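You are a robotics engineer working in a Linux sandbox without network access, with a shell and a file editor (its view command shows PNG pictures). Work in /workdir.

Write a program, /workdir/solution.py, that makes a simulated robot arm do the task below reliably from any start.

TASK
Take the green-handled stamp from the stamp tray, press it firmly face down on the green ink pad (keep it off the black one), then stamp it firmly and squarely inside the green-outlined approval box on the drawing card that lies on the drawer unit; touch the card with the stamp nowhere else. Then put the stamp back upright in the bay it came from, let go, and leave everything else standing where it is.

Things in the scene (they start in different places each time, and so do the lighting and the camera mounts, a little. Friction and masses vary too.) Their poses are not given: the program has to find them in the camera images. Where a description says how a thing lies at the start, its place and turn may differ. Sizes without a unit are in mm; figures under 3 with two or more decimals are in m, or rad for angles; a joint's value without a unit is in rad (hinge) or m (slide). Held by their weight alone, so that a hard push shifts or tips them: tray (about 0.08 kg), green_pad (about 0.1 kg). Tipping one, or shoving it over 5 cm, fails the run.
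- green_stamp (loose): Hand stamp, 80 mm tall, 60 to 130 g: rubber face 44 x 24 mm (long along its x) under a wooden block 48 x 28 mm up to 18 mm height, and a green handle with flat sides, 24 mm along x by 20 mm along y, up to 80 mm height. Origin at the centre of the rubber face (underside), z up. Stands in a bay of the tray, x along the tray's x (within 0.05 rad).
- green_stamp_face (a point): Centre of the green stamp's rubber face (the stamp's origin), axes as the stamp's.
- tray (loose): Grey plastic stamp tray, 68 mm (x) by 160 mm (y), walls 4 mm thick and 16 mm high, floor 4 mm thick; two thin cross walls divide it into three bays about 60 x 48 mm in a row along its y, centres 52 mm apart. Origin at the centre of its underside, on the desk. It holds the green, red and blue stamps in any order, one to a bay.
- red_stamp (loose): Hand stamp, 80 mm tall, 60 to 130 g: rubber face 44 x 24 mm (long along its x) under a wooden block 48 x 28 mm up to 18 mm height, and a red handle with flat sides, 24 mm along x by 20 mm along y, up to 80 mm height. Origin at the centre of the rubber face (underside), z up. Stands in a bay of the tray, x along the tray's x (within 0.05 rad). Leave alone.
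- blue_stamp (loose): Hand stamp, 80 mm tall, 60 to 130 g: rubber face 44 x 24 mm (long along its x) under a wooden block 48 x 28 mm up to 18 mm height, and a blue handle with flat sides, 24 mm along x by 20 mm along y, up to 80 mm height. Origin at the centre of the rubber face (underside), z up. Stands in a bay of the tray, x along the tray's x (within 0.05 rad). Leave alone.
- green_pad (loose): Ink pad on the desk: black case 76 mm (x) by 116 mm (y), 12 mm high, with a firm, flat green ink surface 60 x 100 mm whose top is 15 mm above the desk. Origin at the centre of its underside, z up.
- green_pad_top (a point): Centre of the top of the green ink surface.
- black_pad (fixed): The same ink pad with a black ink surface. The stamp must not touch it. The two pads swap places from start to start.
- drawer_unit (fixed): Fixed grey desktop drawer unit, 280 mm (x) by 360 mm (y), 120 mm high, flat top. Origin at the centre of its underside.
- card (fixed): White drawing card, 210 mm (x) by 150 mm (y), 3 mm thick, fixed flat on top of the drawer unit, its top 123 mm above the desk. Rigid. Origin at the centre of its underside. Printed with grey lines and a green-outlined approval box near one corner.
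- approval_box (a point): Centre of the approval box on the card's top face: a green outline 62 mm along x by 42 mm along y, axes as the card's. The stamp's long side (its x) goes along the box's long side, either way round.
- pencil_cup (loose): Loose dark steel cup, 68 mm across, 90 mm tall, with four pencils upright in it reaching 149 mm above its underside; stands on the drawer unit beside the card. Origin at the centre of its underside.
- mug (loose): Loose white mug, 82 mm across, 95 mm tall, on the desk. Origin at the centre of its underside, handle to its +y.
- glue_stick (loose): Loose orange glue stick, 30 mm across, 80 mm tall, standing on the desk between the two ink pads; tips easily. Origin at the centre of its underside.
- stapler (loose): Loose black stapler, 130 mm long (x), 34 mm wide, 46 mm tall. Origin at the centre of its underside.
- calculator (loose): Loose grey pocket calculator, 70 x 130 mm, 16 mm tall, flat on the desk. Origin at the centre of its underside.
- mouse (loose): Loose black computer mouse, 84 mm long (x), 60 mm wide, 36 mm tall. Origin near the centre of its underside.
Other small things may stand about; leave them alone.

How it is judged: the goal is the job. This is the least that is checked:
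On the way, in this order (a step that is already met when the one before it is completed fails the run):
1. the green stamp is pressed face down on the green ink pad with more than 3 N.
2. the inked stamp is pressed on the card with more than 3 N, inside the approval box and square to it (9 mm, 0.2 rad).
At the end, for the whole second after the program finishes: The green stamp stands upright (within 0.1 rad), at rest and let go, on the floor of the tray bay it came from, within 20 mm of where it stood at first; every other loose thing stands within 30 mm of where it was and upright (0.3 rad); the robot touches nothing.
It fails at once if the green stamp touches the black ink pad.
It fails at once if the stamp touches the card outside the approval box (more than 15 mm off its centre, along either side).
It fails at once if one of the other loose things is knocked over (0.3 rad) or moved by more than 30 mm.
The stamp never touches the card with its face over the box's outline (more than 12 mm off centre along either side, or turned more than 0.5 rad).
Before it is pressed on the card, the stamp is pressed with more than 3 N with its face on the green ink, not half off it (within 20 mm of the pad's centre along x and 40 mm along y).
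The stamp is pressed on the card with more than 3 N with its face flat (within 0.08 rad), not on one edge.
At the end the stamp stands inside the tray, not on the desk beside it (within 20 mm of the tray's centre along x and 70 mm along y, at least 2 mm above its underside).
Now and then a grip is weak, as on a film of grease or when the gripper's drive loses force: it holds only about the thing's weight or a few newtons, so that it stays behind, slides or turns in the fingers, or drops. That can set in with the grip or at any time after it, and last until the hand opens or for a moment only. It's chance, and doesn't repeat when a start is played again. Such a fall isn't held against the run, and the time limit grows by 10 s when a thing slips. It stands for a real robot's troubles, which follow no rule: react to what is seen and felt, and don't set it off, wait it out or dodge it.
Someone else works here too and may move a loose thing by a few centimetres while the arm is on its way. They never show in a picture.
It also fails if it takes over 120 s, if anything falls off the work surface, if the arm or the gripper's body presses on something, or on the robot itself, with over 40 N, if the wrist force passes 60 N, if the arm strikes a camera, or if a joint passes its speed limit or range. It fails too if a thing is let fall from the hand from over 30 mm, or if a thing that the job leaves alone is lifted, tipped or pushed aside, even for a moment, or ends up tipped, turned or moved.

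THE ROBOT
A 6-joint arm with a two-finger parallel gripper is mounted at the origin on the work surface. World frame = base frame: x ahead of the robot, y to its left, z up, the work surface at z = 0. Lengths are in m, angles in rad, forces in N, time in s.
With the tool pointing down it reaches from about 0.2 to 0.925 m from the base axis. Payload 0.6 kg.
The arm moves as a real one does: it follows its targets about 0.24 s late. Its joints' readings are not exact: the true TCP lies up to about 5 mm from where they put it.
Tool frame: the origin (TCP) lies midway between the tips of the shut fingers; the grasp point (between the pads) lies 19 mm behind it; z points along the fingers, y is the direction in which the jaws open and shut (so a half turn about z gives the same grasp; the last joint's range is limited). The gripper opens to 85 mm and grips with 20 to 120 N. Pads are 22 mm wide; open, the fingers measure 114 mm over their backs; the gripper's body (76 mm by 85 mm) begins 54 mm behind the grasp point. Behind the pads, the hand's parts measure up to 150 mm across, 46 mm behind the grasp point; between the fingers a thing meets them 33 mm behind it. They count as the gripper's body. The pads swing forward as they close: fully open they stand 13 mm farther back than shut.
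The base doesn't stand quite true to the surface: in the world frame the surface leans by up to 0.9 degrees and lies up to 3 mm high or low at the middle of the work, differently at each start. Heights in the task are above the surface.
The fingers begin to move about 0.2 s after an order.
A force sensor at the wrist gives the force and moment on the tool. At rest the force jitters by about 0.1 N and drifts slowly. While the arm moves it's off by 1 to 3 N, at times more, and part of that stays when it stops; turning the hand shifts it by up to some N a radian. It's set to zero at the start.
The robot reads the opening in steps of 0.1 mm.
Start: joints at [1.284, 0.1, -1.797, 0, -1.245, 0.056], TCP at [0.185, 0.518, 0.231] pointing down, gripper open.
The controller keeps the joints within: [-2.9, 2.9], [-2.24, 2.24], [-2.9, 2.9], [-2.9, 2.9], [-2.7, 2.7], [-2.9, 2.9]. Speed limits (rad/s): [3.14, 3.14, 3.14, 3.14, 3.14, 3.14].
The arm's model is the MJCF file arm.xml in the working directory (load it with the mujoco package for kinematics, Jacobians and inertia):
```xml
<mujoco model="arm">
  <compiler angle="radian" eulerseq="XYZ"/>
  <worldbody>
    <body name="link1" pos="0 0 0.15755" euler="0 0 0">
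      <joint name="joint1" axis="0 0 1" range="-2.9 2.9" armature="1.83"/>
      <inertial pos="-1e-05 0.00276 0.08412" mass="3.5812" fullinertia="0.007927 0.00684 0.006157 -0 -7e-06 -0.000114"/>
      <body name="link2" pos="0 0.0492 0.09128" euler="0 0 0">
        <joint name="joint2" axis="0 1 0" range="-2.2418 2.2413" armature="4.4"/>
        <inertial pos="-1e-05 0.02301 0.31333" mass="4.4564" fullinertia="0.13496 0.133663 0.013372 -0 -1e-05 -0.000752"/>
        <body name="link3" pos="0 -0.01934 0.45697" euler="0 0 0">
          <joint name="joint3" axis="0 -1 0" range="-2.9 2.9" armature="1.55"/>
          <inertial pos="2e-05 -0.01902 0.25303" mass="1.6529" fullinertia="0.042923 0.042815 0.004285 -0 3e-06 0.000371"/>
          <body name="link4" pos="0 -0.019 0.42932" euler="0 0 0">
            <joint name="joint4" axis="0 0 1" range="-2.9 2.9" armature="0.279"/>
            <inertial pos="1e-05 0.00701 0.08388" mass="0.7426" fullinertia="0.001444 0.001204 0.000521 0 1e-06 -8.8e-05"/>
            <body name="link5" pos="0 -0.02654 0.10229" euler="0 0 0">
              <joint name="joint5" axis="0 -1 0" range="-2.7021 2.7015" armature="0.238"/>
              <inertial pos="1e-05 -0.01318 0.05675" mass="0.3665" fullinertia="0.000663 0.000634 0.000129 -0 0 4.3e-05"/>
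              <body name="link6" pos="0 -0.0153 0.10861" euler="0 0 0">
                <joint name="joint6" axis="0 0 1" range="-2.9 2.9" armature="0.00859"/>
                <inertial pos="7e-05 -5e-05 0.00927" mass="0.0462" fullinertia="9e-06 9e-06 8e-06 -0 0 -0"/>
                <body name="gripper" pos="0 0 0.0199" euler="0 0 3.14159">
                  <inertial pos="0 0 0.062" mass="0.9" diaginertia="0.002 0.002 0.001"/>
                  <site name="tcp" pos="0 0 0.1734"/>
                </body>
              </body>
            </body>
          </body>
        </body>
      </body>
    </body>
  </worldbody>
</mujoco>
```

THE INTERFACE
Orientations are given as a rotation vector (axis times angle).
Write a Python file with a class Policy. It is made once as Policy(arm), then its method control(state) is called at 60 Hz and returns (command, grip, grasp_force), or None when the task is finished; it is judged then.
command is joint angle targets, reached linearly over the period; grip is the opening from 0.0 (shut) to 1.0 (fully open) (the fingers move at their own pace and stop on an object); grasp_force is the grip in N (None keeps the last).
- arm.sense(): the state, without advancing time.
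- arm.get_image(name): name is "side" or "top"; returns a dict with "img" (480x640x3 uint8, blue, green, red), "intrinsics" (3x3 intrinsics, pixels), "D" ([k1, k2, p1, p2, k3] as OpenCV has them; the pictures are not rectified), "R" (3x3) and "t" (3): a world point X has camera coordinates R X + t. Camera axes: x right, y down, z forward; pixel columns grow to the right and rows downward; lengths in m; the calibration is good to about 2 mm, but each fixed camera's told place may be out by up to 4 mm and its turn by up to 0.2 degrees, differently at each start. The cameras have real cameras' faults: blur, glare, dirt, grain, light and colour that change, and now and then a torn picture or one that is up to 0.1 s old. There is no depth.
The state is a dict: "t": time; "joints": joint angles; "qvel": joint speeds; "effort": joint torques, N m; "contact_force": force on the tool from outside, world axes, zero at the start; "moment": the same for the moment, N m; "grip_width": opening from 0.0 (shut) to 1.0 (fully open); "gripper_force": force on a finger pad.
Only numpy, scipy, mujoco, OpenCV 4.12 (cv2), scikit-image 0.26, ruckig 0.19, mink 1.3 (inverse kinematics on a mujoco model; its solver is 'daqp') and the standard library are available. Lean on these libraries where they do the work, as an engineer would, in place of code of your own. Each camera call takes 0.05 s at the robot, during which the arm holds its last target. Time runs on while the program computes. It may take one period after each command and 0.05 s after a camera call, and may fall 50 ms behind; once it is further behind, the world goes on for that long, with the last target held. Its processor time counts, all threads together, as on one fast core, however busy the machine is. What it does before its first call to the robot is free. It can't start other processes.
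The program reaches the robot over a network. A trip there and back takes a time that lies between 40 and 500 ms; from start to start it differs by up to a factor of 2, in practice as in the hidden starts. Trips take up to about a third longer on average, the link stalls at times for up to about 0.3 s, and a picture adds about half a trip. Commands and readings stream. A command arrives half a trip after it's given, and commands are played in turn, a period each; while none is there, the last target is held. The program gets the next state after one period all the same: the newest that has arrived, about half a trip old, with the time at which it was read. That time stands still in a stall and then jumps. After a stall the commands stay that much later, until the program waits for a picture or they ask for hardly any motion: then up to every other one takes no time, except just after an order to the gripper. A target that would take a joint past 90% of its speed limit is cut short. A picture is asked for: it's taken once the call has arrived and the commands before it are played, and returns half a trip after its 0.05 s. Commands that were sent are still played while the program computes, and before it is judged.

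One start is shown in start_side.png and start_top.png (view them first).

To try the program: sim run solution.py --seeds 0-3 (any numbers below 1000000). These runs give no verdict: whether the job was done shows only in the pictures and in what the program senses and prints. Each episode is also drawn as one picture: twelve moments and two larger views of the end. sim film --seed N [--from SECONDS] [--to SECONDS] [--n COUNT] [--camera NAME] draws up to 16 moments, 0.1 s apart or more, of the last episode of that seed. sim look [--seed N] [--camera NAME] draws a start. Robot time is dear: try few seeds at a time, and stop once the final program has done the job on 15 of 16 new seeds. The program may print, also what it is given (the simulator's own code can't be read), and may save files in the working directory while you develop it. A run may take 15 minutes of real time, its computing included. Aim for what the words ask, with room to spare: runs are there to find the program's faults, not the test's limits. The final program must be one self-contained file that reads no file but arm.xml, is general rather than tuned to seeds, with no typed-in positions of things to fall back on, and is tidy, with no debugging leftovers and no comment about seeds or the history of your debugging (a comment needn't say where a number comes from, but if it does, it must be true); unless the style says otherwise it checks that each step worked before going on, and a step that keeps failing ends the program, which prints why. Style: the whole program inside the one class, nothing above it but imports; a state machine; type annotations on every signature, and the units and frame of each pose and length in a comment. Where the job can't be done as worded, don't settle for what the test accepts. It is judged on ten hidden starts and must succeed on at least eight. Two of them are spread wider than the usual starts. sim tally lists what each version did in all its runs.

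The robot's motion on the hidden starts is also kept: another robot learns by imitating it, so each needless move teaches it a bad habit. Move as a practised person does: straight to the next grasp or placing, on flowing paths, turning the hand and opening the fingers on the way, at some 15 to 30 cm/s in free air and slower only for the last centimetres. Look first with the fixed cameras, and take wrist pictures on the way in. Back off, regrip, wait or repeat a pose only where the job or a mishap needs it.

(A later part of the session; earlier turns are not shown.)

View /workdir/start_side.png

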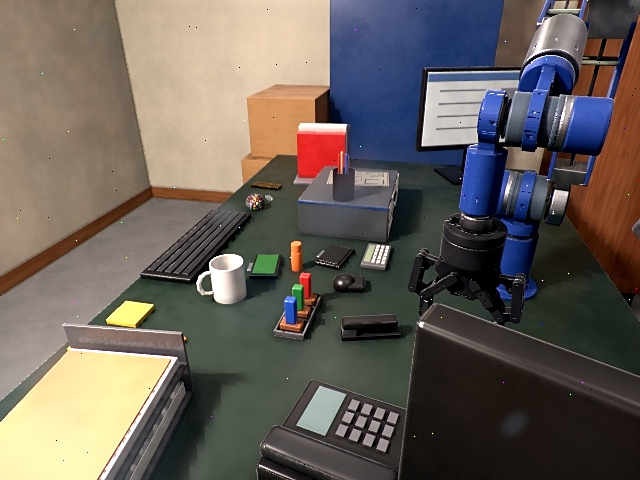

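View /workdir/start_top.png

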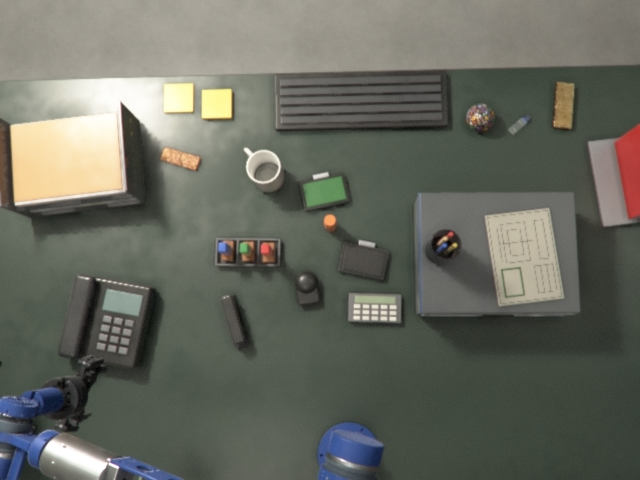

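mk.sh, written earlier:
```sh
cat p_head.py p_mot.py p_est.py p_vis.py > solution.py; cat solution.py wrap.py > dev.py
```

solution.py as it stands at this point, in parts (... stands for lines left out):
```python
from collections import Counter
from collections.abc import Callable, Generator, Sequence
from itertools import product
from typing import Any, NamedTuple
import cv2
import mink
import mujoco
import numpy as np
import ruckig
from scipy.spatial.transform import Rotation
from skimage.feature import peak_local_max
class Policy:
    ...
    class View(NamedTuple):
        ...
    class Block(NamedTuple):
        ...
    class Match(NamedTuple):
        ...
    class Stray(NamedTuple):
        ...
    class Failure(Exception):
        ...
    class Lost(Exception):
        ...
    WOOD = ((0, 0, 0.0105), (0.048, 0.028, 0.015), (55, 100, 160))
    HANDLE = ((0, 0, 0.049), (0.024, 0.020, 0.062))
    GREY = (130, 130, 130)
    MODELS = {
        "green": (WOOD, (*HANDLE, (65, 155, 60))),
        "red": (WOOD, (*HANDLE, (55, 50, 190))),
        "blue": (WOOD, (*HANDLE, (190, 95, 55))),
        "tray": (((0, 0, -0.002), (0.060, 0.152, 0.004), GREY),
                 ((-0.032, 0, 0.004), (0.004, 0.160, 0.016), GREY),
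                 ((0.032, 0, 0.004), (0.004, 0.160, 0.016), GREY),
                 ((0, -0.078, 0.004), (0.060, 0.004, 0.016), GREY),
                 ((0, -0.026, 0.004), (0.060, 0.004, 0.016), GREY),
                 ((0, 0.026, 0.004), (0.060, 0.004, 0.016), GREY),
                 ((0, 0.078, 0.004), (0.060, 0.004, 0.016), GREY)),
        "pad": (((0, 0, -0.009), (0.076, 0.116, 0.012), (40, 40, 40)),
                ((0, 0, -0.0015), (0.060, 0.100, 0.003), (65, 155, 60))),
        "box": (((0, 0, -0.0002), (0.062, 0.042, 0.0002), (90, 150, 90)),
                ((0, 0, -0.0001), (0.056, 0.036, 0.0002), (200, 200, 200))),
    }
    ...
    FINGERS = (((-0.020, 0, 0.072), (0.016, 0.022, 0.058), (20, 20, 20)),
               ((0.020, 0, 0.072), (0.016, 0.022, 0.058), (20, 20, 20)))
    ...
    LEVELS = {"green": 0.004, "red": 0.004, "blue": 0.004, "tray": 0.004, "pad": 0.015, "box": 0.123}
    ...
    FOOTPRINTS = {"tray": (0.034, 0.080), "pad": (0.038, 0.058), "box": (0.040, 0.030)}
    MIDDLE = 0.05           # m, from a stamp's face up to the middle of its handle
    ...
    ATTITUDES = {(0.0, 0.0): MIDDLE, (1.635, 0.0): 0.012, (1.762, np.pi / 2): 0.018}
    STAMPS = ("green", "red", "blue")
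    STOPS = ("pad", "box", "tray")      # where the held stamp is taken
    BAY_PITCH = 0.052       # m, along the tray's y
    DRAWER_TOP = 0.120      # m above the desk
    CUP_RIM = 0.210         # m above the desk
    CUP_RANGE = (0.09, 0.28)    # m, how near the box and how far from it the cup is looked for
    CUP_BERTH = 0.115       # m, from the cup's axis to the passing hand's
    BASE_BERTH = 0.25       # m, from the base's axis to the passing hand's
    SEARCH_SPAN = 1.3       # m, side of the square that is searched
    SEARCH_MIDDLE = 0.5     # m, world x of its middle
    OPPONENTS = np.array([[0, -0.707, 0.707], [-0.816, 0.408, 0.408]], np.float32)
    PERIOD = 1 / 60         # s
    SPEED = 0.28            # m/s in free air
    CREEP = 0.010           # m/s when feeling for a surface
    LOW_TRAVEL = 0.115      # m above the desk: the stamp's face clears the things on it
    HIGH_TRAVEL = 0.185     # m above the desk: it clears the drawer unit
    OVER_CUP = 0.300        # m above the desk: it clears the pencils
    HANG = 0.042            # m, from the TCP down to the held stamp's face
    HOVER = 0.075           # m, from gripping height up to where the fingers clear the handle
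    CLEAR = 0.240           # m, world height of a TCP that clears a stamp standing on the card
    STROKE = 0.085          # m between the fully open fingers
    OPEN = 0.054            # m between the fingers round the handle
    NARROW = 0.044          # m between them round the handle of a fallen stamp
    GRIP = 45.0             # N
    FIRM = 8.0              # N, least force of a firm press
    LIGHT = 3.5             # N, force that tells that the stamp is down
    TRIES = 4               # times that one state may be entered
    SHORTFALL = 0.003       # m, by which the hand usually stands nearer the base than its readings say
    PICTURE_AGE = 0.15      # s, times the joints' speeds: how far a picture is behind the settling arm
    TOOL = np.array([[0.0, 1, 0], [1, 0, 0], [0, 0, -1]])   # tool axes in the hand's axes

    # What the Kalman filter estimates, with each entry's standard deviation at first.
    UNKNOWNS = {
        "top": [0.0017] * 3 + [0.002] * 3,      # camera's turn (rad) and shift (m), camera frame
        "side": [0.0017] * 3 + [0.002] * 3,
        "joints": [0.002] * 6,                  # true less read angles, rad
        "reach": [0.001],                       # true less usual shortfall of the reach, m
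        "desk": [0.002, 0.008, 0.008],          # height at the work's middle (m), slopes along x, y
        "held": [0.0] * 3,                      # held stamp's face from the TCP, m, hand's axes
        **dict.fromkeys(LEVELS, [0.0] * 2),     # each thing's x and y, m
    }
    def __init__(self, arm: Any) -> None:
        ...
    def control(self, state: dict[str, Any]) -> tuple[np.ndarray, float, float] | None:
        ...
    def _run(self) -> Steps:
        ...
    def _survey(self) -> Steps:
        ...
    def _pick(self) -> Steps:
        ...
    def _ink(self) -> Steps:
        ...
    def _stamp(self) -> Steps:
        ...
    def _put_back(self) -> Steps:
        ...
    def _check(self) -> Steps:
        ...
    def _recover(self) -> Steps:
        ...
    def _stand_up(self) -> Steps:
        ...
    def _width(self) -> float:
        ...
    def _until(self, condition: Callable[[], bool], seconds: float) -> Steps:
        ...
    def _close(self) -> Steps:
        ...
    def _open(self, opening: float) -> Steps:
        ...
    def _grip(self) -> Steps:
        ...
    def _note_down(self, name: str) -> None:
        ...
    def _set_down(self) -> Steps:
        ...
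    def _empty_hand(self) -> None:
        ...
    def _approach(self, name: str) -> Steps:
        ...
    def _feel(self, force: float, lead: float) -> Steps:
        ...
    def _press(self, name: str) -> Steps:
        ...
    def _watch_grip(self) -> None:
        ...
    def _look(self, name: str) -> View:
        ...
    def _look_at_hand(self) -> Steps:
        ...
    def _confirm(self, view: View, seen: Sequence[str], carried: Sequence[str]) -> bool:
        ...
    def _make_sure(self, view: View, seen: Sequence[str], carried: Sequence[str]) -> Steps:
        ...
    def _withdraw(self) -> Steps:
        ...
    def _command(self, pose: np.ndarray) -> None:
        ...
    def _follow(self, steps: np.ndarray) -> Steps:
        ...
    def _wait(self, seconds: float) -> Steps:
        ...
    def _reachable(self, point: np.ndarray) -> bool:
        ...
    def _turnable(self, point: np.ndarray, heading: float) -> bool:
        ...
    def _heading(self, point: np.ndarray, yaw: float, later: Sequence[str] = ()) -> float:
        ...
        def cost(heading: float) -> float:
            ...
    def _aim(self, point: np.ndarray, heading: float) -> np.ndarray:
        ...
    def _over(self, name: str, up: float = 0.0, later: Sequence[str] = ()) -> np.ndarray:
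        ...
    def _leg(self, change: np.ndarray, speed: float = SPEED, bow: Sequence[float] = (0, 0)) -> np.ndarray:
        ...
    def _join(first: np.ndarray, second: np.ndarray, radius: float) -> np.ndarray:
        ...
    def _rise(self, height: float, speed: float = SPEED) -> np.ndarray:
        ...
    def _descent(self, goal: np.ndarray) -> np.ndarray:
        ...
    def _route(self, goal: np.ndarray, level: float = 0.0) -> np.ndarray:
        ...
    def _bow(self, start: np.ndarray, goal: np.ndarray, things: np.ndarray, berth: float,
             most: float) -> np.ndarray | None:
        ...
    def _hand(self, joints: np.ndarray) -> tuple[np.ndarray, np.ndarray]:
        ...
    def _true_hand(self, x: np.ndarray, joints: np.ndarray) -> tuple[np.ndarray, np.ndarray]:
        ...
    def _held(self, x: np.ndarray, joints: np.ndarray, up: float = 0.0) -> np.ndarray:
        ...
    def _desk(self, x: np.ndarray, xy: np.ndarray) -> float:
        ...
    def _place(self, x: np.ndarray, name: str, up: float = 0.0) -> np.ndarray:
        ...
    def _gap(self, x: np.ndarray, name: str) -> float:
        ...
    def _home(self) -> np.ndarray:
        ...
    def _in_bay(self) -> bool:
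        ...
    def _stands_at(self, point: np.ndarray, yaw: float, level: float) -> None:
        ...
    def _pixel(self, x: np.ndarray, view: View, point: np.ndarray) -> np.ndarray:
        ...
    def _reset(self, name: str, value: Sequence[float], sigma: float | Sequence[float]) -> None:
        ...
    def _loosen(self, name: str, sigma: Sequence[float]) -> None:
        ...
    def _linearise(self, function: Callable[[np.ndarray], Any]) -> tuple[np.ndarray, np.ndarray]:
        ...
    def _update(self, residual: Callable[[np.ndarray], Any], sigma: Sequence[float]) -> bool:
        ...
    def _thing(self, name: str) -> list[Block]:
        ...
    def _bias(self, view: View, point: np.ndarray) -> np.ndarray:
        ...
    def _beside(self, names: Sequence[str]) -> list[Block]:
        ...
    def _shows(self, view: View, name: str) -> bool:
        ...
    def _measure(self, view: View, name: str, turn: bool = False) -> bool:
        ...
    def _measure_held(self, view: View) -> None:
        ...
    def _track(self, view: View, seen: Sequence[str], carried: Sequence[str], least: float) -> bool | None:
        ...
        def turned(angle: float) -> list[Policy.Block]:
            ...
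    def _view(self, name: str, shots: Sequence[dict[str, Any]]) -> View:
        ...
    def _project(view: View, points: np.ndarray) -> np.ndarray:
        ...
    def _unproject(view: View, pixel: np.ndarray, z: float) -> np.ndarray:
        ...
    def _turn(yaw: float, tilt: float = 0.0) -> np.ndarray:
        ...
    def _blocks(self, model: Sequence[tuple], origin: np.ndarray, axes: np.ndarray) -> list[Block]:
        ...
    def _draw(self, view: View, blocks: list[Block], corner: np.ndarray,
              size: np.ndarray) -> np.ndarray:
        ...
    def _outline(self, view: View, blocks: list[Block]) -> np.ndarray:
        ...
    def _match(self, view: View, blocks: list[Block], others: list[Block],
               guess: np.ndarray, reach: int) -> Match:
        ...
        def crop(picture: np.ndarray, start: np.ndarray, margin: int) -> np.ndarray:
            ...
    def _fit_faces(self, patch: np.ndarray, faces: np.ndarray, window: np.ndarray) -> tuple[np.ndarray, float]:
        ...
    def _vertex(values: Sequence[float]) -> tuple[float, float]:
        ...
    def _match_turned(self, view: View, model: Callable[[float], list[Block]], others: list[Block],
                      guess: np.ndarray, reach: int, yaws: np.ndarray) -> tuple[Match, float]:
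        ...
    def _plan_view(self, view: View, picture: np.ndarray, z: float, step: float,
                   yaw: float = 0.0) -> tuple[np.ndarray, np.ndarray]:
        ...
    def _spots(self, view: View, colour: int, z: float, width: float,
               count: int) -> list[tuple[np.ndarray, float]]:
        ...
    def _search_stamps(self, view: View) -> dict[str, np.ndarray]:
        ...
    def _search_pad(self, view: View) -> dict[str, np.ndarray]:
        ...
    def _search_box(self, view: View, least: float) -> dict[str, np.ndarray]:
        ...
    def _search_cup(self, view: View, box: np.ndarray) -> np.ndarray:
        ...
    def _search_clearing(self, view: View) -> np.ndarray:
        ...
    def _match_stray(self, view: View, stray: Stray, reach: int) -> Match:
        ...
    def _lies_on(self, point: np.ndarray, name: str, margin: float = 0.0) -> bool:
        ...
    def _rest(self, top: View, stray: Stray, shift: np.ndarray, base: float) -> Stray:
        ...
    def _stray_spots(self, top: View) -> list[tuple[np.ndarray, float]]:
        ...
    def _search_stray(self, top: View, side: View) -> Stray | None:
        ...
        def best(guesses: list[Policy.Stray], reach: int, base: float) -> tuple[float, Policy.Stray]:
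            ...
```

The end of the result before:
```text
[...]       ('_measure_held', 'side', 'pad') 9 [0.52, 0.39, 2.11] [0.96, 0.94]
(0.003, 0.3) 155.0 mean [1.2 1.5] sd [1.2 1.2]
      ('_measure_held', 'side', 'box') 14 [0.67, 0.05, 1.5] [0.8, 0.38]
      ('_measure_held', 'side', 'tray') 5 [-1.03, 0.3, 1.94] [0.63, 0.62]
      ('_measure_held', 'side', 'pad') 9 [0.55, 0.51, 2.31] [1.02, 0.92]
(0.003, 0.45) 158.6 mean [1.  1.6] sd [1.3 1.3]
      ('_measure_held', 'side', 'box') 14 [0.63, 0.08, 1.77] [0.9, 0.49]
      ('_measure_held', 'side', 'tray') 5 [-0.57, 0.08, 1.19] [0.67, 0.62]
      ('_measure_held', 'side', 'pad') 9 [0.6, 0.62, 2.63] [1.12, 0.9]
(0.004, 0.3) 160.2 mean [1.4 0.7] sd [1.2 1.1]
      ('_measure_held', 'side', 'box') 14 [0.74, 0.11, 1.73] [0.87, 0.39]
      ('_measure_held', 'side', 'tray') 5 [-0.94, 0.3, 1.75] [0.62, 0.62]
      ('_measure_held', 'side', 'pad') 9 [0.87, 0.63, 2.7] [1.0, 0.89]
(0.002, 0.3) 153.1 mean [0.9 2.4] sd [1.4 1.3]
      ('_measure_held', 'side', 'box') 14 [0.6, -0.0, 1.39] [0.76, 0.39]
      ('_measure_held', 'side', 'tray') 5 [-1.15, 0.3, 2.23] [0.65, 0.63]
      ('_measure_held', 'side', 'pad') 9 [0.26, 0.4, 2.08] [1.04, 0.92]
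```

```bash
cd /workdir; sed -i 's/PICTURE_AGE = 0.15 /PICTURE_AGE = 0.3  /' p_head.py; sh mk.sh; sed -n 1,560p solution.py
```

```bash
cd /workdir; sed -n 560,850p solution.py; awk 'length>118' solution.py | wc -l; python -m pyflakes solution.py 2>&1 | head
```

```text
from collections import Counter
from collections.abc import Callable, Generator, Sequence
from itertools import product
from typing import Any, NamedTuple

import cv2
import mink
import mujoco
import numpy as np
import ruckig
from scipy.spatial.transform import Rotation
from skimage.feature import peak_local_max


class Policy:
    """Inks the green stamp, stamps the approval box and puts the stamp back.

    A state machine runs survey, pick, ink, stamp, put_back and check, and goes
    through recover (and stand_up) when the stamp gets away. A Kalman filter
    joins pictures and touches into one estimate of where things are and of the
    errors of the cameras, the joint readings and the desk's level.

    Units are m, rad, N and s. Points are in the world (base) frame unless a
    comment says otherwise. A hand pose is (x, y, z, heading, tilt): the TCP as
    the joint readings put it, the direction of the jaws about world z, and the
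    turn about the jaws' axis away from pointing down.
    """

    class View(NamedTuple):
        """An undistorted picture and its told calibration."""
        name: str
        image: np.ndarray   # blue, green, red
        chroma: np.ndarray  # two opponent-colour channels
        K: np.ndarray       # intrinsics, px
        R: np.ndarray       # world to camera
        t: np.ndarray       # m, camera frame

    class Block(NamedTuple):
        """One cuboid of a thing's model."""
        centre: np.ndarray          # m, world
        axes: np.ndarray            # own frame to world
        half: np.ndarray            # half sizes, m, own frame
        colour: tuple[int, ...]     # blue, green, red

    class Match(NamedTuple):
        """Where a model fits a picture best."""
        shift: np.ndarray   # px, from where the told calibration draws the model
        score: float        # correlation of the colours, at most 1
        fit: float          # share of the picture's variance that is explained

    class Stray(NamedTuple):
        """How the green stamp rests after a mishap."""
        middle: np.ndarray  # m, world, the middle of its handle
        yaw: float          # rad, about world z, of the axis that it has tipped about
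        lean: float         # rad, about that axis, from upright
        spin: float         # rad, about its own z, from having its x along that axis
        level: float        # m above the desk, of what it rests on

    class Failure(Exception):
        """A step that cannot be done; ends the program."""

    class Lost(Exception):
        """The stamp is no longer between the fingers."""

    Steps = Generator[None, None, Any]      # yields once a control period

    # Models: (centre, size, colour) of each cuboid; m, in the thing's own frame.
    WOOD = ((0, 0, 0.0105), (0.048, 0.028, 0.015), (55, 100, 160))
    HANDLE = ((0, 0, 0.049), (0.024, 0.020, 0.062))
    GREY = (130, 130, 130)
    MODELS = {
        "green": (WOOD, (*HANDLE, (65, 155, 60))),
        "red": (WOOD, (*HANDLE, (55, 50, 190))),
        "blue": (WOOD, (*HANDLE, (190, 95, 55))),
        "tray": (((0, 0, -0.002), (0.060, 0.152, 0.004), GREY),
                 ((-0.032, 0, 0.004), (0.004, 0.160, 0.016), GREY),
                 ((0.032, 0, 0.004), (0.004, 0.160, 0.016), GREY),
                 ((0, -0.078, 0.004), (0.060, 0.004, 0.016), GREY),
                 ((0, -0.026, 0.004), (0.060, 0.004, 0.016), GREY),
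                 ((0, 0.026, 0.004), (0.060, 0.004, 0.016), GREY),
                 ((0, 0.078, 0.004), (0.060, 0.004, 0.016), GREY)),
        "pad": (((0, 0, -0.009), (0.076, 0.116, 0.012), (40, 40, 40)),
                ((0, 0, -0.0015), (0.060, 0.100, 0.003), (65, 155, 60))),
        "box": (((0, 0, -0.0002), (0.062, 0.042, 0.0002), (90, 150, 90)),
                ((0, 0, -0.0001), (0.056, 0.036, 0.0002), (200, 200, 200))),
    }
    # The fingers either side of the held stamp's handle, in the stamp's frame.
    FINGERS = (((-0.020, 0, 0.072), (0.016, 0.022, 0.058), (20, 20, 20)),
               ((0.020, 0, 0.072), (0.016, 0.022, 0.058), (20, 20, 20)))
    # Height of each model's origin above the desk at the start, m.
    LEVELS = {"green": 0.004, "red": 0.004, "blue": 0.004, "tray": 0.004, "pad": 0.015, "box": 0.123}
    # Half sizes (m, own x and y) of the things that a stray stamp may rest on.
    FOOTPRINTS = {"tray": (0.034, 0.080), "pad": (0.038, 0.058), "box": (0.040, 0.030)}
    MIDDLE = 0.05           # m, from a stamp's face up to the middle of its handle
    # Height (m) of that point for each (lean, spin) (rad) at which a stamp can rest.
    ATTITUDES = {(0.0, 0.0): MIDDLE, (1.635, 0.0): 0.012, (1.762, np.pi / 2): 0.018}
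    STAMPS = ("green", "red", "blue")
    STOPS = ("pad", "box", "tray")      # where the held stamp is taken
    BAY_PITCH = 0.052       # m, along the tray's y
    DRAWER_TOP = 0.120      # m above the desk
    CUP_RIM = 0.210         # m above the desk
    CUP_RANGE = (0.09, 0.28)    # m, how near the box and how far from it the cup is looked for
    CUP_BERTH = 0.115       # m, from the cup's axis to the passing hand's
    BASE_BERTH = 0.25       # m, from the base's axis to the passing hand's
    SEARCH_SPAN = 1.3       # m, side of the square that is searched
    SEARCH_MIDDLE = 0.5     # m, world x of its middle
    OPPONENTS = np.array([[0, -0.707, 0.707], [-0.816, 0.408, 0.408]], np.float32)

    PERIOD = 1 / 60         # s
    SPEED = 0.28            # m/s in free air
    CREEP = 0.010           # m/s when feeling for a surface
    LOW_TRAVEL = 0.115      # m above the desk: the stamp's face clears the things on it
    HIGH_TRAVEL = 0.185     # m above the desk: it clears the drawer unit
    OVER_CUP = 0.300        # m above the desk: it clears the pencils
    HANG = 0.042            # m, from the TCP down to the held stamp's face
    HOVER = 0.075           # m, from gripping height up to where the fingers clear the handle
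    CLEAR = 0.240           # m, world height of a TCP that clears a stamp standing on the card
    STROKE = 0.085          # m between the fully open fingers
    OPEN = 0.054            # m between the fingers round the handle
    NARROW = 0.044          # m between them round the handle of a fallen stamp
    GRIP = 45.0             # N
    FIRM = 8.0              # N, least force of a firm press
    LIGHT = 3.5             # N, force that tells that the stamp is down
    TRIES = 4               # times that one state may be entered
    SHORTFALL = 0.003       # m, by which the hand usually stands nearer the base than its readings say
    PICTURE_AGE = 0.3       # s, times the joints' speeds: how far a picture is behind the settling arm
    TOOL = np.array([[0.0, 1, 0], [1, 0, 0], [0, 0, -1]])   # tool axes in the hand's axes

    # What the Kalman filter estimates, with each entry's standard deviation at first.
    UNKNOWNS = {
        "top": [0.0017] * 3 + [0.002] * 3,      # camera's turn (rad) and shift (m), camera frame
        "side": [0.0017] * 3 + [0.002] * 3,
        "joints": [0.002] * 6,                  # true less read angles, rad
        "reach": [0.001],                       # true less usual shortfall of the reach, m
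        "desk": [0.002, 0.008, 0.008],          # height at the work's middle (m), slopes along x, y
        "held": [0.0] * 3,                      # held stamp's face from the TCP, m, hand's axes
        **dict.fromkeys(LEVELS, [0.0] * 2),     # each thing's x and y, m
    }

    def __init__(self, arm: Any) -> None:
        cv2.setNumThreads(1)
        self.arm = arm
        self.model = mujoco.MjModel.from_xml_path("arm.xml")
        self.data = mujoco.MjData(self.model)
        self.posture = mink.Configuration(self.model)
        self.task = mink.FrameTask("tcp", "site", position_cost=1.0, orientation_cost=0.3)
        self.limits = [mink.ConfigurationLimit(self.model)]

        ends = np.cumsum([len(sigmas) for sigmas in self.UNKNOWNS.values()])
        self.at = {name: slice(end - len(sigmas), end)
                   for (name, sigmas), end in zip(self.UNKNOWNS.items(), ends)}
        self.mean = np.zeros(ends[-1])
        self.cov = np.zeros((ends[-1], ends[-1]))
        self.levels = dict(self.LEVELS)     # m above the desk
        self.yaws: dict[str, float] = {}    # rad, of each thing's x axis about world z
        self.middle = np.zeros(2)           # m, world x and y of the middle of the work
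        self.cups = np.zeros((0, 2))        # m, world x and y of what may be the pencil cup
        self.bay = 0.0                      # m, the green stamp's bay along the tray's y
        self.pad_shows = False              # whether the side camera can make out the pad
        self.shots: list[dict[str, Any]] = []       # the survey's top pictures
        self.overview: Policy.View | None = None    # the top picture from the start pose
        self.stray: Policy.Stray | None = None

        self.state: dict[str, Any] = {}
        self.pose = np.zeros(5)             # the commanded hand pose
        self.start = np.zeros(3)            # m, the TCP at the start
        self.opening = self.STROKE          # m, commanded
        self.holding = False
        self.hang = self.HANG               # m, as estimated when the fingers closed
        self.last_held = np.zeros(3)        # m, where the stamp was last known to be
        self.unloaded = 0.0                 # N, the vertical force reading with nothing touched
        self.slack = 0                      # periods for which the fingers have felt nothing
        self.job = "ink"                    # the state that follows pick
        self.machine = self._run()

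    def control(self, state: dict[str, Any]) -> tuple[np.ndarray, float, float] | None:
        """Joint targets (rad), opening (0 to 1) and grip force (N), or None at the end."""
        self.state = state
        try:
            next(self.machine)
        except StopIteration:
            return None
        return self.posture.q.copy(), self.opening / self.STROKE, self.GRIP

    # -------------------------------------------------------------------- states

    def _run(self) -> Steps:
        """The state machine: each state returns the name of the next."""
        states = {"survey": self._survey, "pick": self._pick, "ink": self._ink, "stamp": self._stamp,
                  "put_back": self._put_back, "check": self._check, "recover": self._recover,
                  "stand_up": self._stand_up}
        self.posture.update(np.asarray(self.state["joints"]))
        self.start, axes = self._hand(self.posture.q)
        self.pose = np.array([*self.start, np.arctan2(axes[1, 0], axes[0, 0]), 0.0])
        name, visits = "survey", Counter()
        while name != "done":
            visits[name] += 1
            try:
                if visits[name] > self.TRIES:
                    raise self.Failure(f"it has been tried {self.TRIES} times")
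                name = yield from states[name]()
            except self.Lost:
                print(f"{name}: the stamp is not in the hand")
                name = "recover"
            except self.Failure as reason:
                print(f"Stopped in {name}: {reason}")
                return
        print("Done: inked, stamped and put back.")

    def _survey(self) -> Steps:
        """Finds everything from the start pose.

        Two sets of top pictures have to agree; each try adds a picture to both,
        which evens out grain and flicker.
        """
        yield
        self.shots.append(self.arm.get_image("top"))
        side = self._look("side")
        self.shots.append(self.arm.get_image("top"))
        top, again = self._view("top", self.shots[::2]), self._view("top", self.shots[1::2])
        found = (self._search_stamps(top) | self._search_pad(top)
                 | self._search_box(top, 0.72 if len(self.shots) < 6 else 0.62))
        if missing := [name for name in self.LEVELS if name not in found]:
            print(f"survey: not found: {', '.join(missing)}")
            return "survey"
        self.mean[:] = 0
        self.cov = np.diag(np.concatenate(list(self.UNKNOWNS.values())) ** 2)
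        self.middle = np.mean([found[name][:2] for name in ("tray", "pad", "box")], 0)
        for name, (x, y, yaw) in found.items():
            self._reset(name, (x, y), 0.02)
            self.yaws[name] = yaw
        if unclear := [name for view in (top, again) for name in self.LEVELS
                       if not self._measure(view, name, turn=view is top)]:
            print(f"survey: not seen clearly: {', '.join(unclear)}")
            return "survey"
        self.yaws |= dict.fromkeys(self.STAMPS, self.yaws["tray"])
        for name in (*self.STAMPS, "tray", "pad"):
            self._measure(side, name)
        self.pad_shows = self._shows(side, "pad")
        self.cups, self.overview = self._search_cup(top, found["box"][:2]), top
        offset = self._place(self.mean, "green") - self._place(self.mean, "tray")
        self.bay = self.BAY_PITCH * round(offset @ self._turn(self.yaws["tray"])[:, 1] / self.BAY_PITCH)
        self._empty_hand()
        self.opening = self.OPEN
        yield from self._follow(self._leg(self._over("green", self.HOVER, self.STOPS) - self.pose))
        return "pick"

    def _pick(self) -> Steps:
        """From above the upright stamp: sees whether it has been moved, then grips its handle."""
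        self.last_held = self._place(self.mean, "green")
        carried = ("green", "tray", "red", "blue") if self._in_bay() else ("green",)
        seen = [name for name in carried if name in self.STAMPS]
        if not (yield from self._make_sure(self._look("side"), seen, carried)):
            return "recover"
        goal = self._over("green")
        if self._in_bay():
            # The fingers centre the stamp; in the middle of its bay it is farthest from the walls.
            along = self._turn(self.yaws["tray"])[:, 0]
            goal[:3] += along * (along @ (self._home() - self.last_held))
        yield from self._follow(self._descent(goal))
        yield from self._grip()
        return self.job

    def _ink(self) -> Steps:
        """Presses the stamp on the green pad, having looked whether the pad is still there."""
        level = (self.LOW_TRAVEL if self._in_bay() else self.HIGH_TRAVEL) - self.levels["pad"]
        seen = False
        if self.pad_shows:
            yield from self._follow(self._route(self._over("pad", level)))
            side = yield from self._look_at_hand()
            seen = self._track(side, ["pad"], ["pad"], 0.65) is not None
        if not seen:
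            # The arm hides the pad from the top camera unless it stops short of it.
            yield from self._follow(self._route(self._over("pad", level) + [-0.02, 0.115, 0, 0, 0]))
            if not (yield from self._make_sure(self._look("top"), ["pad"], ["pad"])):
                print("ink: the green pad is not to be seen")
                return "ink"
        yield from self._press("pad")
        self.job = "stamp"
        return self.job

    def _stamp(self) -> Steps:
        """Presses the stamp in the approval box."""
        yield from self._follow(self._route(self._over("box", self.HIGH_TRAVEL - self.levels["box"])))
        yield from self._look_at_hand()
        yield from self._press("box")
        self.job = "put_back"
        return self.job

    def _put_back(self) -> Steps:
        """Stands the stamp on the floor of its bay and lets go."""
        yield from self._follow(self._route(self._over("tray", self.HIGH_TRAVEL - self.levels["tray"])))
        side = yield from self._look_at_hand()
        if not (yield from self._make_sure(side, ["red", "blue"], ["tray", "red", "blue"])):
            print("put_back: the tray is not to be seen")
            return "put_back"
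        self._loosen("tray", (0.002, 0.001))        # taking the stamp out may have nudged it
        self._measure(side, "tray", turn=True)
        yield from self._approach("tray")
        yield from self._feel(self.LIGHT, 0.0025)
        if self._gap(self.mean, "tray") > 0.0055:
            print("put_back: the stamp has come down on a wall of the tray")
            return "put_back"
        self._note_down("tray")
        yield from self._open(self.OPEN)
        yield from self._follow(self._rise(self.HOVER))
        return "check"

    def _check(self) -> Steps:
        """Sees that the stamp stands in its bay."""
        yield from self._wait(0.1)
        stands = self._confirm(self._look("side"), ["green"], ["green"])
        return "done" if stands and self._in_bay() else "recover"

    def _recover(self) -> Steps:
        """Finds the stamp after a mishap: where it last stood, elsewhere, or with the arm out of the way."""
        self._empty_hand()
        self.opening = self.OPEN
        level = self.LOW_TRAVEL + self.HANG if self.job == "ink" and self._in_bay() else self.CLEAR
        yield from self._follow(self._leg(np.array([0, 0, max(level - self.pose[2], 0), 0, -self.pose[4]])))
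        side = self._look("side")
        if not self._shows(side, "green"):
            level = self.CLEAR
            self.stray = self._search_stray(top := self._look("top"), side)
            if self.stray is None:
                yield from self._withdraw()
                self.stray = self._search_stray(top := self._look("top"), side := self._look("side"))
            if self.stray is None:
                print("recover: the stamp is not to be seen")
                return "recover"
            if not self._reachable(self.stray.middle):
                raise self.Failure("the stamp has fallen out of reach")
            if self.stray.lean:
                return "stand_up"
            self._stands_at(self.stray.middle, self.stray.yaw, self.stray.level)
            for view in (top, side):
                self._measure(view, "green")
        if self.job == "put_back" and self._in_bay():
            return "done"
        yield from self._follow(self._route(self._over("green", self.HOVER, self.STOPS), level))
        return "pick"

    def _stand_up(self) -> Steps:
        """Lays the fallen stamp in a clearing, takes it with the hand aslant and tips it upright there."""
        stray, clearing = self.stray, self._search_clearing(self.overview)
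        height, tips = self.ATTITUDES[stray.lean, stray.spin], np.array([0, 0, 0.006])
        self.opening = self.NARROW
        above = self._aim(stray.middle + [0, 0, 0.02], self._heading(stray.middle, stray.yaw))
        yield from self._follow(self._route(above, self.CLEAR))
        yield from self._follow(self._rise(-0.02 - tips[2], 0.03))
        yield from self._close()

        side = np.sign(np.cos(self.pose[3] - stray.yaw))
        heading = self._heading(clearing, np.arctan2(clearing[1], clearing[0]))
        along = -side * self._turn(heading)[:, 1]       # from the face to the handle's end
        lying = clearing - 0.05 * along + [0, 0, height + 0.008] - tips
        yield from self._follow(self._route(self._aim(lying, heading), self.CLEAR))
        yield from self._set_down()
        slant = side * stray.lean / 2
        yield from self._follow(self._leg(np.array([*tips, 0, slant]), 0.15))
        yield from self._close()

        across = self._leg(np.array([*(0.09 * along), 0, -2 * slant]), 0.15)
        steps = self._join(self._join(self._rise(0.09), across, 0.01),
                           self._rise(self.MIDDLE - height + 0.008 - 0.09, 0.1), 0.01)
        yield from self._follow(steps)
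        yield from self._set_down()
        self._stands_at(clearing + 0.04 * along, heading + stray.spin, 0.0)
        self.opening = self.OPEN
        away = self._leg(np.array([*(0.06 * self._turn(*self.pose[3:])[:, 2]), 0, 0]), 0.15)
        goal = self._over("green", self.HOVER, self.STOPS)
        yield from self._follow(self._join(away, self._leg(goal - self.pose - away.sum(0), 0.15), 0.005))
        return "pick"

    # ------------------------------------------------------------------ handling

    def _width(self) -> float:
        """The opening (m) as read."""
        return self.state["grip_width"] * self.STROKE

    def _until(self, condition: Callable[[], bool], seconds: float) -> Steps:
        """Holds the targets until a condition is met or a time (s) is up; returns whether it was met."""
        for _ in range(round(seconds / self.PERIOD)):
            yield
            if condition():
                return True
        return False

    def _close(self) -> Steps:
        """Closes the fingers on the handle, and again if they come to rest with little force."""
        yield from self._wait(0.1)
        for _ in range(self.TRIES):
            opening, self.opening = self.opening, 0.0
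            firm = yield from self._until(lambda: self.state["gripper_force"] > 0.6 * self.GRIP, 1.5)
            if not 0.017 < self._width() < 0.028:
                raise self.Lost
            if firm:
                self.holding, self.slack = True, 0
                return
            print("the grip is weak")
            yield from self._open(opening)
        raise self.Failure("the grip stays weak")

    def _open(self, opening: float) -> Steps:
        """Takes the load off the stamp and opens the fingers (m)."""
        self._empty_hand()
        self.opening = opening
        yield from self._follow(self._rise(self._hand(self.state["joints"])[0][2] - self.pose[2]))
        if not (yield from self._until(lambda: self._width() > 0.030, 2.0)):
            raise self.Failure("the fingers do not open")

    def _grip(self) -> Steps:
        """Grips the standing stamp and notes how it sits in the fingers."""
        yield from self._close()
        joints = self.state["joints"]
        across = self._hand(joints)[1][:, 1:]
        self._reset("held", (0, 0, -self.HANG), (0.0004, 0.02, 0.02))
        self._update(lambda x: (self._held(x, joints) - self._place(x, "green")) @ across, (0.0007, 0.0005))
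        self.hang = -self.mean[self.at["held"]][2]

    def _note_down(self, name: str) -> None:
        """Notes where the held stamp stands on a thing."""
        joints = self.state["joints"]
        self._stands_at(self._held(self.mean, joints), self.pose[3], self.levels[name])
        self._update(lambda x: (self._held(x, joints) - self._place(x, "green"))[:2], (0.0007, 0.0007))

    def _set_down(self) -> Steps:
        """Feels for the desk just below the stamp and lets go."""
        yield from self._wait(0.5)
        self.unloaded = self.state["contact_force"][2]
        yield from self._feel(self.LIGHT, 0.0025)
        yield from self._open(self.NARROW)

    def _empty_hand(self) -> None:
        """From now on the hand is aimed as if it held a stamp perfectly."""
        self.holding = False
        self._reset("held", (0, 0, -self.HANG), 0.0)

    def _approach(self, name: str) -> Steps:
        """Brings the stamp's face as near a thing as the estimate's spread allows."""
        self.unloaded = self.state["contact_force"][2]
        _, H = self._linearise(lambda x: self._gap(x, name))
        margin = 0.001 + 2 * np.sqrt(H @ self.cov @ H.T).item()
        yield from self._follow(self._descent(self._over(name, margin)))

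    def _feel(self, force: float, lead: float) -> Steps:
        """Creeps down until the stamp is pushed back with a force (N).

        The target hardly runs more than lead (m) below the last height read,
        which bounds the force however late the readings come.
        """
        first, pressed = self.pose[2], 0
        while pressed < 6:
            self._watch_grip()
            if first - self.pose[2] > 0.036:    # farther than the stamp can slide up into the hand
                raise self.Lost
            if self.state["contact_force"][2] - self.unloaded > force:
                pressed += 1
            else:
                pressed = 0
                floor = min(self._hand(self.state["joints"])[0][2], first) - lead
                step = np.clip(self.pose[2] - floor, 0.08 * self.CREEP * self.PERIOD, self.CREEP * self.PERIOD)
                self._command(self.pose - [0, 0, step, 0, 0])
            yield

    def _press(self, name: str) -> Steps:
        """Presses the stamp firmly on a thing; if it has slid, grips it anew there and presses again."""
        yield from self._approach(name)
        for _ in range(self.TRIES):
            yield from self._feel(self.FIRM, 0.004)
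            if not self._update(lambda x: self._gap(x, name), (0.0007,)):
                self._loosen("held", (0, 0.002, 0.02))
                self._update(lambda x: self._gap(x, name), (0.0007,))
            self._note_down(name)
            slide = self.mean[self.at["held"]][2] + self.hang
            if abs(slide) < 0.005:
                return
            print(f"{name}: the stamp has slid {1000 * slide:.0f} mm in the fingers")
            yield from self._open(self.OPEN)
            yield from self._follow(self._descent(self._over("green")))
            yield from self._grip()
        raise self.Failure("the stamp keeps sliding in the fingers")

    def _watch_grip(self) -> None:
        """Raises Lost if there is nothing between the fingers any more."""
        if self.holding:
            self.slack = self.slack + 1 if self.state["gripper_force"] < 0.1 else 0
            if self._width() < 0.015 or self.slack > 20:
                raise self.Lost
            self.last_held = self._held(self.mean, self.state["joints"])

    def _look(self, name: str) -> View:
        """Takes a picture and reads the robot's state anew."""
        shot = self.arm.get_image(name)
        self.state = self.arm.sense()
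        return self._view(name, [shot])

    def _look_at_hand(self) -> Steps:
        """Lets the arm settle, measures the held stamp and returns the side picture."""
        yield from self._wait(0.3)
        side = self._look("side")
        self._watch_grip()
        self._measure_held(side)
        return side

    def _confirm(self, view: View, seen: Sequence[str], carried: Sequence[str]) -> bool:
        """Whether the seen things can be placed; a top picture is added only if this one leaves doubt."""
        moved = self._track(view, seen, carried, 0.6)
        vague = np.diag(self.cov)[self.at[seen[0]]].max() > 0.004 ** 2
        if moved is False and not vague:
            return True
        views = [view] if view.name == "top" else [view, self._look("top")]
        if moved is None and view.name != "top":
            moved = self._track(views[1], seen, carried, 0.6)
        if moved is None:
            return False
        for each, name in product(views, carried):
            self._measure(each, name)
        return True

    def _make_sure(self, view: View, seen: Sequence[str], carried: Sequence[str]) -> Steps:
        """Like _confirm, but takes the arm out of the top camera's way and back if nothing else helps."""
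        if self._confirm(view, seen, carried):
            return True
        back = self.pose
        yield from self._withdraw()
        found = self._confirm(self._look("top"), seen, carried)
        yield from self._follow(self._route(back, self.CLEAR))
        return found

    def _withdraw(self) -> Steps:
        """Swings back to where it started, from where the arm hides nothing."""
        swing = np.arctan2(self.start[1], self.start[0]) - np.arctan2(self.pose[1], self.pose[0])
        yield from self._follow(self._route(np.array([*self.start, self.pose[3] + swing, 0]), self.CLEAR))
        yield from self._wait(0.3)

    # -------------------------------------------------------------------- motion

    def _command(self, pose: np.ndarray) -> None:
        """Sets the joint targets for a hand pose."""
        self.pose = pose
        rotation = mink.SO3.from_matrix(self._turn(*pose[3:]) @ self.TOOL)
        self.task.set_target(mink.SE3.from_rotation_and_translation(rotation, pose[:3]))
        for _ in range(2):
            step = mink.solve_ik(self.posture, [self.task], 1.0, "daqp", 1e-8, limits=self.limits)
            self.posture.integrate_inplace(step, 1.0)

    def _follow(self, steps: np.ndarray) -> Steps:
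        """Plays pose steps, one a period; brakes if the stamp is lost or the hand runs into something."""
        for index, step in enumerate(steps):
            try:
                self._watch_grip()
                if np.hypot(*self.state["contact_force"][:2]) > 25:
                    raise self.Failure("the hand has run into something")
            except (self.Lost, self.Failure):
                for late, share in zip(steps[index:], np.linspace(1, 0, 15)):
                    self._command(self.pose + share * late)
                    yield
                raise
            self._command(self.pose + step)
```

```text
            self._command(self.pose + step)
            yield

    def _wait(self, seconds: float) -> Steps:
        """Holds the targets for a time (s)."""
        for _ in range(round(seconds / self.PERIOD)):
            yield

    def _reachable(self, point: np.ndarray) -> bool:
        """Whether a world point (m) lies ahead of the base, where the hand can point down at it."""
        return bool(point[0] > 0.1 and 0.22 < np.hypot(*point[:2]) < 0.9)

    def _turnable(self, point: np.ndarray, heading: float) -> bool:
        """Whether the last joint can give the hand a heading (rad) over a world point (m)."""
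        swing = np.arctan2(point[1], point[0]) - np.arctan2(self.pose[1], self.pose[0])
        return bool(abs(self.posture.q[5] + swing - (heading - self.pose[3])) < 2.82)

    def _heading(self, point: np.ndarray, yaw: float, later: Sequence[str] = ()) -> float:
        """The nearest heading (rad) along a yaw (rad) that can be had over a world point (m).

        If it can, it also spares the hand a half turn on its way to the later things.
        """
        def cost(heading: float) -> float:
            flips = sum(not self._turnable(self._place(self.mean, name),
                                           self.yaws[name] + np.pi * round((heading - self.yaws[name]) / np.pi))
                        for name in later)
            return abs(heading - self.pose[3]) + 10 * flips + 100 * (not self._turnable(point, heading))

        return min(yaw + np.pi * np.arange(-3, 4), key=cost)

    def _aim(self, point: np.ndarray, heading: float) -> np.ndarray:
        """The hand pose, pointing down, that puts the true TCP at a world point (m) with a heading (rad)."""
        error = self._true_hand(self.mean, self.posture.q)[0] - self._hand(self.posture.q)[0]
        return np.array([*(point - error), heading, 0.0])

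    def _over(self, name: str, up: float = 0.0, later: Sequence[str] = ()) -> np.ndarray:
        """The hand pose that puts the stamp's face up (m) above a thing's origin, or the tray's bay."""
        goal = self._home() + [0, 0, up] if name == "tray" else self._place(self.mean, name, up)
        heading = self._heading(goal, self.yaws[name], later)
        return self._aim(goal - self._turn(heading) @ self.mean[self.at["held"]], heading)

    def _leg(self, change: np.ndarray, speed: float = SPEED, bow: Sequence[float] = (0, 0)) -> np.ndarray:
        """Pose steps of a smooth move at a speed (m/s); its middle lies bow (x, y in m) off the straight."""
        length = max(np.linalg.norm(change[:3]), 0.2 * np.abs(change[3:]).max(), 1e-5)
        length = np.hypot(length, 2.3 * np.hypot(*bow))
        wish, profile = ruckig.InputParameter(1), ruckig.Trajectory(1)
        wish.current_position, wish.target_position = [0.0], [length]
        wish.max_velocity, wish.max_acceleration, wish.max_jerk = [speed], [0.9], [7.0]
        ruckig.Ruckig(1).calculate(wish, profile)
        times = np.linspace(0, profile.duration, int(profile.duration / self.PERIOD) + 2)
        share = np.array([profile.at_time(t)[0] for t in times]) / length
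        return np.diff(share * change + 4 * share * (1 - share) * [*bow, 0, 0, 0], axis=0)

    @staticmethod
    def _join(first: np.ndarray, second: np.ndarray, radius: float) -> np.ndarray:
        """Runs two moves together, rounding the corner between them over radius (m)."""
        overlap = min(np.searchsorted(np.cumsum(np.linalg.norm(steps[:, :3], axis=1)), radius)
                      for steps in (first[::-1], second))
        joined = np.vstack([first, np.zeros((len(second) - overlap, 5))])
        joined[len(first) - overlap:] += second
        return joined

    def _rise(self, height: float, speed: float = SPEED) -> np.ndarray:
        """Pose steps straight up by height (m) at a speed (m/s)."""
        return self._leg(np.array([0, 0, height, 0, 0.0]), speed)

    def _descent(self, goal: np.ndarray) -> np.ndarray:
        """Pose steps that line the hand up with a pose and lower it there."""
        change = goal - self.pose
        return self._join(self._leg(change * [1, 1, 0, 1, 1]), self._rise(change[2], 0.2), 0.012)

    def _route(self, goal: np.ndarray, level: float = 0.0) -> np.ndarray:
        """Pose steps up to a TCP height (m) at least, across, round or over the cup, and down to a pose."""
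        level = max(level, goal[2], self.pose[2])
        bow = self._bow(self.pose[:2], goal[:2], self.cups, self.CUP_BERTH, 0.17)
        if bow is None:
            level = max(level, self.OVER_CUP + self.HANG)
            bow = self._bow(self.pose[:2], goal[:2], np.zeros((1, 2)), self.BASE_BERTH, 0.5)
        if bow is None:
            raise self.Failure("there is no way round the base")
        across = self._leg((goal - self.pose) * [1, 1, 0, 1, 1], bow=bow)
        steps = self._join(self._rise(level - self.pose[2]), across, 0.025)
        return self._join(steps, self._rise(goal[2] - level), 0.025)

    def _bow(self, start: np.ndarray, goal: np.ndarray, things: np.ndarray, berth: float,
             most: float) -> np.ndarray | None:
        """The least bulge, up to most (m), that keeps a path a berth (m) from things and clear of the base.

        The ends, the things and the bulge are world x and y (m).
        """
        line = goal - start
        across = np.array([-line[1], line[0]]) / (np.hypot(*line) + 1e-9)
        things = np.vstack([things, [0, 0]])
        ends = np.linalg.norm(np.array([start, goal])[:, None] - things, axis=2).min(0)
        berths = np.minimum([berth] * (len(things) - 1) + [self.BASE_BERTH], ends - 0.01)
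        share = np.linspace(0, 1, 40)[:, None]
        for bulge in sorted(np.linspace(-most, most, 69), key=abs):
            path = start + share * line + 4 * share * (1 - share) * bulge * across
            if (np.linalg.norm(path[:, None] - things, axis=2) >= berths).all():
                return bulge * across
        return None

    # ---------------------------------------------------------------- estimation

    def _hand(self, joints: np.ndarray) -> tuple[np.ndarray, np.ndarray]:
        """The TCP (m) and the hand's axes (x along the jaws, z up when pointing down)."""
        self.data.qpos[:] = joints
        mujoco.mj_kinematics(self.model, self.data)
        return self.data.site_xpos[0].copy(), self.data.site_xmat[0].reshape(3, 3) @ self.TOOL

    def _true_hand(self, x: np.ndarray, joints: np.ndarray) -> tuple[np.ndarray, np.ndarray]:
        """Like _hand, but with the errors of the joint readings and of the reach, by estimate x."""
        tcp, axes = self._hand(joints + x[self.at["joints"]])
        tcp[:2] *= 1 - (self.SHORTFALL + x[self.at["reach"]]) / np.hypot(*tcp[:2])
        return tcp, axes

    def _held(self, x: np.ndarray, joints: np.ndarray, up: float = 0.0) -> np.ndarray:
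        """World point (m) that lies up (m) above the held stamp's face, by estimate x."""
        tcp, axes = self._true_hand(x, joints)
        return tcp + axes @ (x[self.at["held"]] + [0, 0, up])

    def _desk(self, x: np.ndarray, xy: np.ndarray) -> float:
        """World height (m) of the desk at xy (m), by estimate x."""
        return float(x[self.at["desk"]] @ [1, *(xy - self.middle)])

    def _place(self, x: np.ndarray, name: str, up: float = 0.0) -> np.ndarray:
        """World point (m) that lies up (m) above a thing's origin, by estimate x."""
        xy = x[self.at[name]]
        return np.array([*xy, self._desk(x, xy) + self.levels[name] + up])

    def _gap(self, x: np.ndarray, name: str) -> float:
        """Height (m) of the held stamp's face above a thing's origin, by estimate x."""
        return float(self._held(x, self.state["joints"])[2] - self._place(x, name)[2])

    def _home(self) -> np.ndarray:
        """World point (m) in the middle of the floor of the green stamp's bay."""
        return self._place(self.mean, "tray") + self.bay * self._turn(self.yaws["tray"])[:, 1]

    def _in_bay(self) -> bool:
        """Whether the green stamp was in its bay when it last stood."""
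        offset = (self._place(self.mean, "green") - self._home()) @ self._turn(self.yaws["tray"])
        return bool((np.abs(offset) < (0.011, 0.014, 0.002)).all())

    def _stands_at(self, point: np.ndarray, yaw: float, level: float) -> None:
        """Notes that the green stamp stands under a world point (m), at a yaw (rad) and level (m)."""
        self.levels["green"], self.yaws["green"] = level, yaw
        self._reset("green", point[:2], 0.005)

    def _pixel(self, x: np.ndarray, view: View, point: np.ndarray) -> np.ndarray:
        """Pixel of a world point (m), with the camera's error as in estimate x."""
        a, b, c, *shift = x[self.at[view.name]]
        ray = view.K @ (np.array([[1, -c, b], [c, 1, -a], [-b, a, 1]]) @ (view.R @ point + view.t) + shift)
        return ray[:2] / ray[2]

    def _reset(self, name: str, value: Sequence[float], sigma: float | Sequence[float]) -> None:
        """Starts the estimate of one unknown afresh."""
        at = self.at[name]
        self.mean[at] = value
        self.cov[at, :] = self.cov[:, at] = 0
        self.cov[at, at] = np.diag(np.ones(len(value)) * np.square(sigma))

    def _loosen(self, name: str, sigma: Sequence[float]) -> None:
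        """Allows for a change of sigma (m) in one unknown."""
        self.cov[self.at[name], self.at[name]] += np.diag(np.square(sigma))

    def _linearise(self, function: Callable[[np.ndarray], Any]) -> tuple[np.ndarray, np.ndarray]:
        """A function's value and Jacobian at the present estimate."""
        value = np.atleast_1d(function(self.mean))
        steps = self.mean + 1e-6 * np.eye(len(self.mean))
        return value, np.column_stack([(function(x) - value) / 1e-6 for x in steps])

    def _update(self, residual: Callable[[np.ndarray], Any], sigma: Sequence[float]) -> bool:
        """Takes in a measurement whose residual should be zero, unless it is implausible."""
        value, H = self._linearise(residual)
        inverse = np.linalg.inv(H @ self.cov @ H.T + np.diag(np.square(sigma)))
        if value @ inverse @ value > 16:
            return False
        gain = self.cov @ H.T @ inverse
        self.mean = self.mean - gain @ value
        self.cov = self.cov - gain @ H @ self.cov
        self.cov = (self.cov + self.cov.T) / 2
        return True

    def _thing(self, name: str) -> list[Block]:
        """A thing's cuboids where it is believed to stand."""
        return self._blocks(self.MODELS[name], self._place(self.mean, name), self._turn(self.yaws[name]))

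    def _bias(self, view: View, point: np.ndarray) -> np.ndarray:
        """How far (px) a world point (m) is expected from where the told calibration draws it."""
        return self._pixel(self.mean, view, point) - self._project(view, point)

    def _beside(self, names: Sequence[str]) -> list[Block]:
        """The cuboids that show next to the named things: other standing stamps, or the pad under one."""
        around = [name for name in self.STAMPS if not (name == "green" and self.holding)]
        if "green" in names and self.levels["green"] == self.levels["pad"]:
            around.append("pad")
        return [block for name in around if name not in names for block in self._thing(name)]

    def _shows(self, view: View, name: str) -> bool:
        """Whether a thing shows clearly just where it is believed to stand."""
        blocks = self._thing(name)
        guess = self._bias(view, blocks[-1].centre)
        match = self._match(view, blocks, self._beside([name]), guess, 4)
        return bool(match.score > 0.7 and np.hypot(*(match.shift - guess)) < 3)

    def _measure(self, view: View, name: str, turn: bool = False) -> bool:
        """Refines the estimate, and the yaw if asked, from where a thing shows near its expected place."""
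        up = self.MIDDLE if name in self.STAMPS else 0.0
        origin, point = self._place(self.mean, name), self._place(self.mean, name, up)
        guess, others = self._bias(view, point), self._beside([name])
        least = {"tray": None, "box": None, "pad": 0.6 if view.name == "top" else 0.85}.get(name, 0.6)
        reach = 6 if least else 0       # the tray and the box have too little colour to be found by it
        if turn and name not in self.STAMPS:
            match, self.yaws[name] = self._match_turned(
                view, lambda yaw: self._blocks(self.MODELS[name], origin, self._turn(yaw)), others,
                guess, reach, self.yaws[name] + np.arange(-2, 3) * (0.04 if name == "tray" else 0.13))
        else:
            match = self._match(view, self._thing(name), others, guess, reach)
            match = self._match(view, self._thing(name), others, match.shift, 0)
        if match.score < least if least else match.fit < 0.5:
            return False
        pixel = self._project(view, point) + match.shift
        return self._update(lambda x: self._pixel(x, view, self._place(x, name, up)) - pixel,
                            (0.5, 0.5 if view.name == "top" else 0.8))

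    def _measure_held(self, view: View) -> None:
        """Refines the estimate from where the held stamp shows, if it does."""
        joints = self.state["joints"] - self.PICTURE_AGE * self.state["qvel"]
        face, axes = self._held(self.mean, joints), self._hand(joints)[1]
        point = self._held(self.mean, joints, 0.03)
        stamp, fingers = (self._blocks(m, face, axes) for m in (self.MODELS["green"], self.FINGERS))
        guess = self._bias(view, point)
        match = self._match(view, stamp, fingers, guess, 22)
        match = self._match(view, stamp, fingers, match.shift, 0)
        sideways, down = np.abs(match.shift - guess)
        if match.score < 0.45 or sideways > 8:
            return
        if down > 2.5:
            self._loosen("held", (0, 0.002, 0.02))
        pixel = self._project(view, point) + match.shift
        self._update(lambda x: self._pixel(x, view, self._held(x, joints, 0.03)) - pixel, (0.5, 0.8))

    def _track(self, view: View, seen: Sequence[str], carried: Sequence[str], least: float) -> bool | None:
        """Whether the seen things have been moved, taking the carried ones along; None if they don't show."""
        blocks, others = [b for name in seen for b in self._thing(name)], self._beside(seen)
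        pivot = np.mean([self._thing(name)[-1].centre for name in seen], 0)
        guess = self._bias(view, pivot)
        match = self._match(view, blocks, others, guess, 45)
        if match.score > least and np.hypot(*(match.shift - guess)) < 2.5:
            return False

        def turned(angle: float) -> list[Policy.Block]:
            turn = self._turn(angle)
            return [b._replace(centre=pivot + turn @ (b.centre - pivot), axes=turn @ b.axes) for b in blocks]

        match, angle = self._match_turned(view, turned, [], guess, 45, 0.1 * np.arange(-5, 6))
        if match.score < least:
            return None
        goal = self._unproject(view, self._project(view, pivot) + match.shift - guess, pivot[2])
        for name in carried:
            self.mean[self.at[name]] = (goal + self._turn(angle) @ (self._place(self.mean, name) - pivot))[:2]
            self.yaws[name] += angle
            self._loosen(name, (0.002, 0.003))
        print(f"{', '.join(carried)}: moved by {1000 * np.linalg.norm(goal - pivot):.0f} mm, {angle:.2f} rad")
        return True

    # ------------------------------------------------------------------ pictures

    def _view(self, name: str, shots: Sequence[dict[str, Any]]) -> View:
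        """Averages one camera's pictures and clears them of stuck pixels and lens distortion."""
        K, D, R, t = (np.asarray(shots[-1][key], float) for key in ("intrinsics", "D", "R", "t"))
        image = sum(np.float32(shot["img"]) for shot in shots) / len(shots)
        median = cv2.medianBlur(image, 3)
        image = np.where(cv2.absdiff(image, median) > 90, median, image)
        if name == "top":       # this camera squeezes its highlights; stretched, they show detail in glare
            image = np.where(image > 190, 190 + 68 * np.log(68 / (258 - image)), image)
        maps = cv2.initUndistortRectifyMap(K, D, None, K, image.shape[1::-1], cv2.CV_32FC1)
        image = cv2.remap(image, *maps, cv2.INTER_LINEAR, borderMode=cv2.BORDER_REPLICATE)
        return self.View(name, image, cv2.transform(image, self.OPPONENTS), K, R, t)

    @staticmethod
    def _project(view: View, points: np.ndarray) -> np.ndarray:
        """Pixels of world points (m) by the told calibration."""
        rays = (points @ view.R.T + view.t) @ view.K.T
        return rays[..., :2] / rays[..., 2:]

    @staticmethod
    def _unproject(view: View, pixel: np.ndarray, z: float) -> np.ndarray:
        """The world point (m) at world height z (m) that a pixel shows."""
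        eye = -view.R.T @ view.t
        ray = view.R.T @ np.linalg.solve(view.K, [*pixel, 1.0])
0
```

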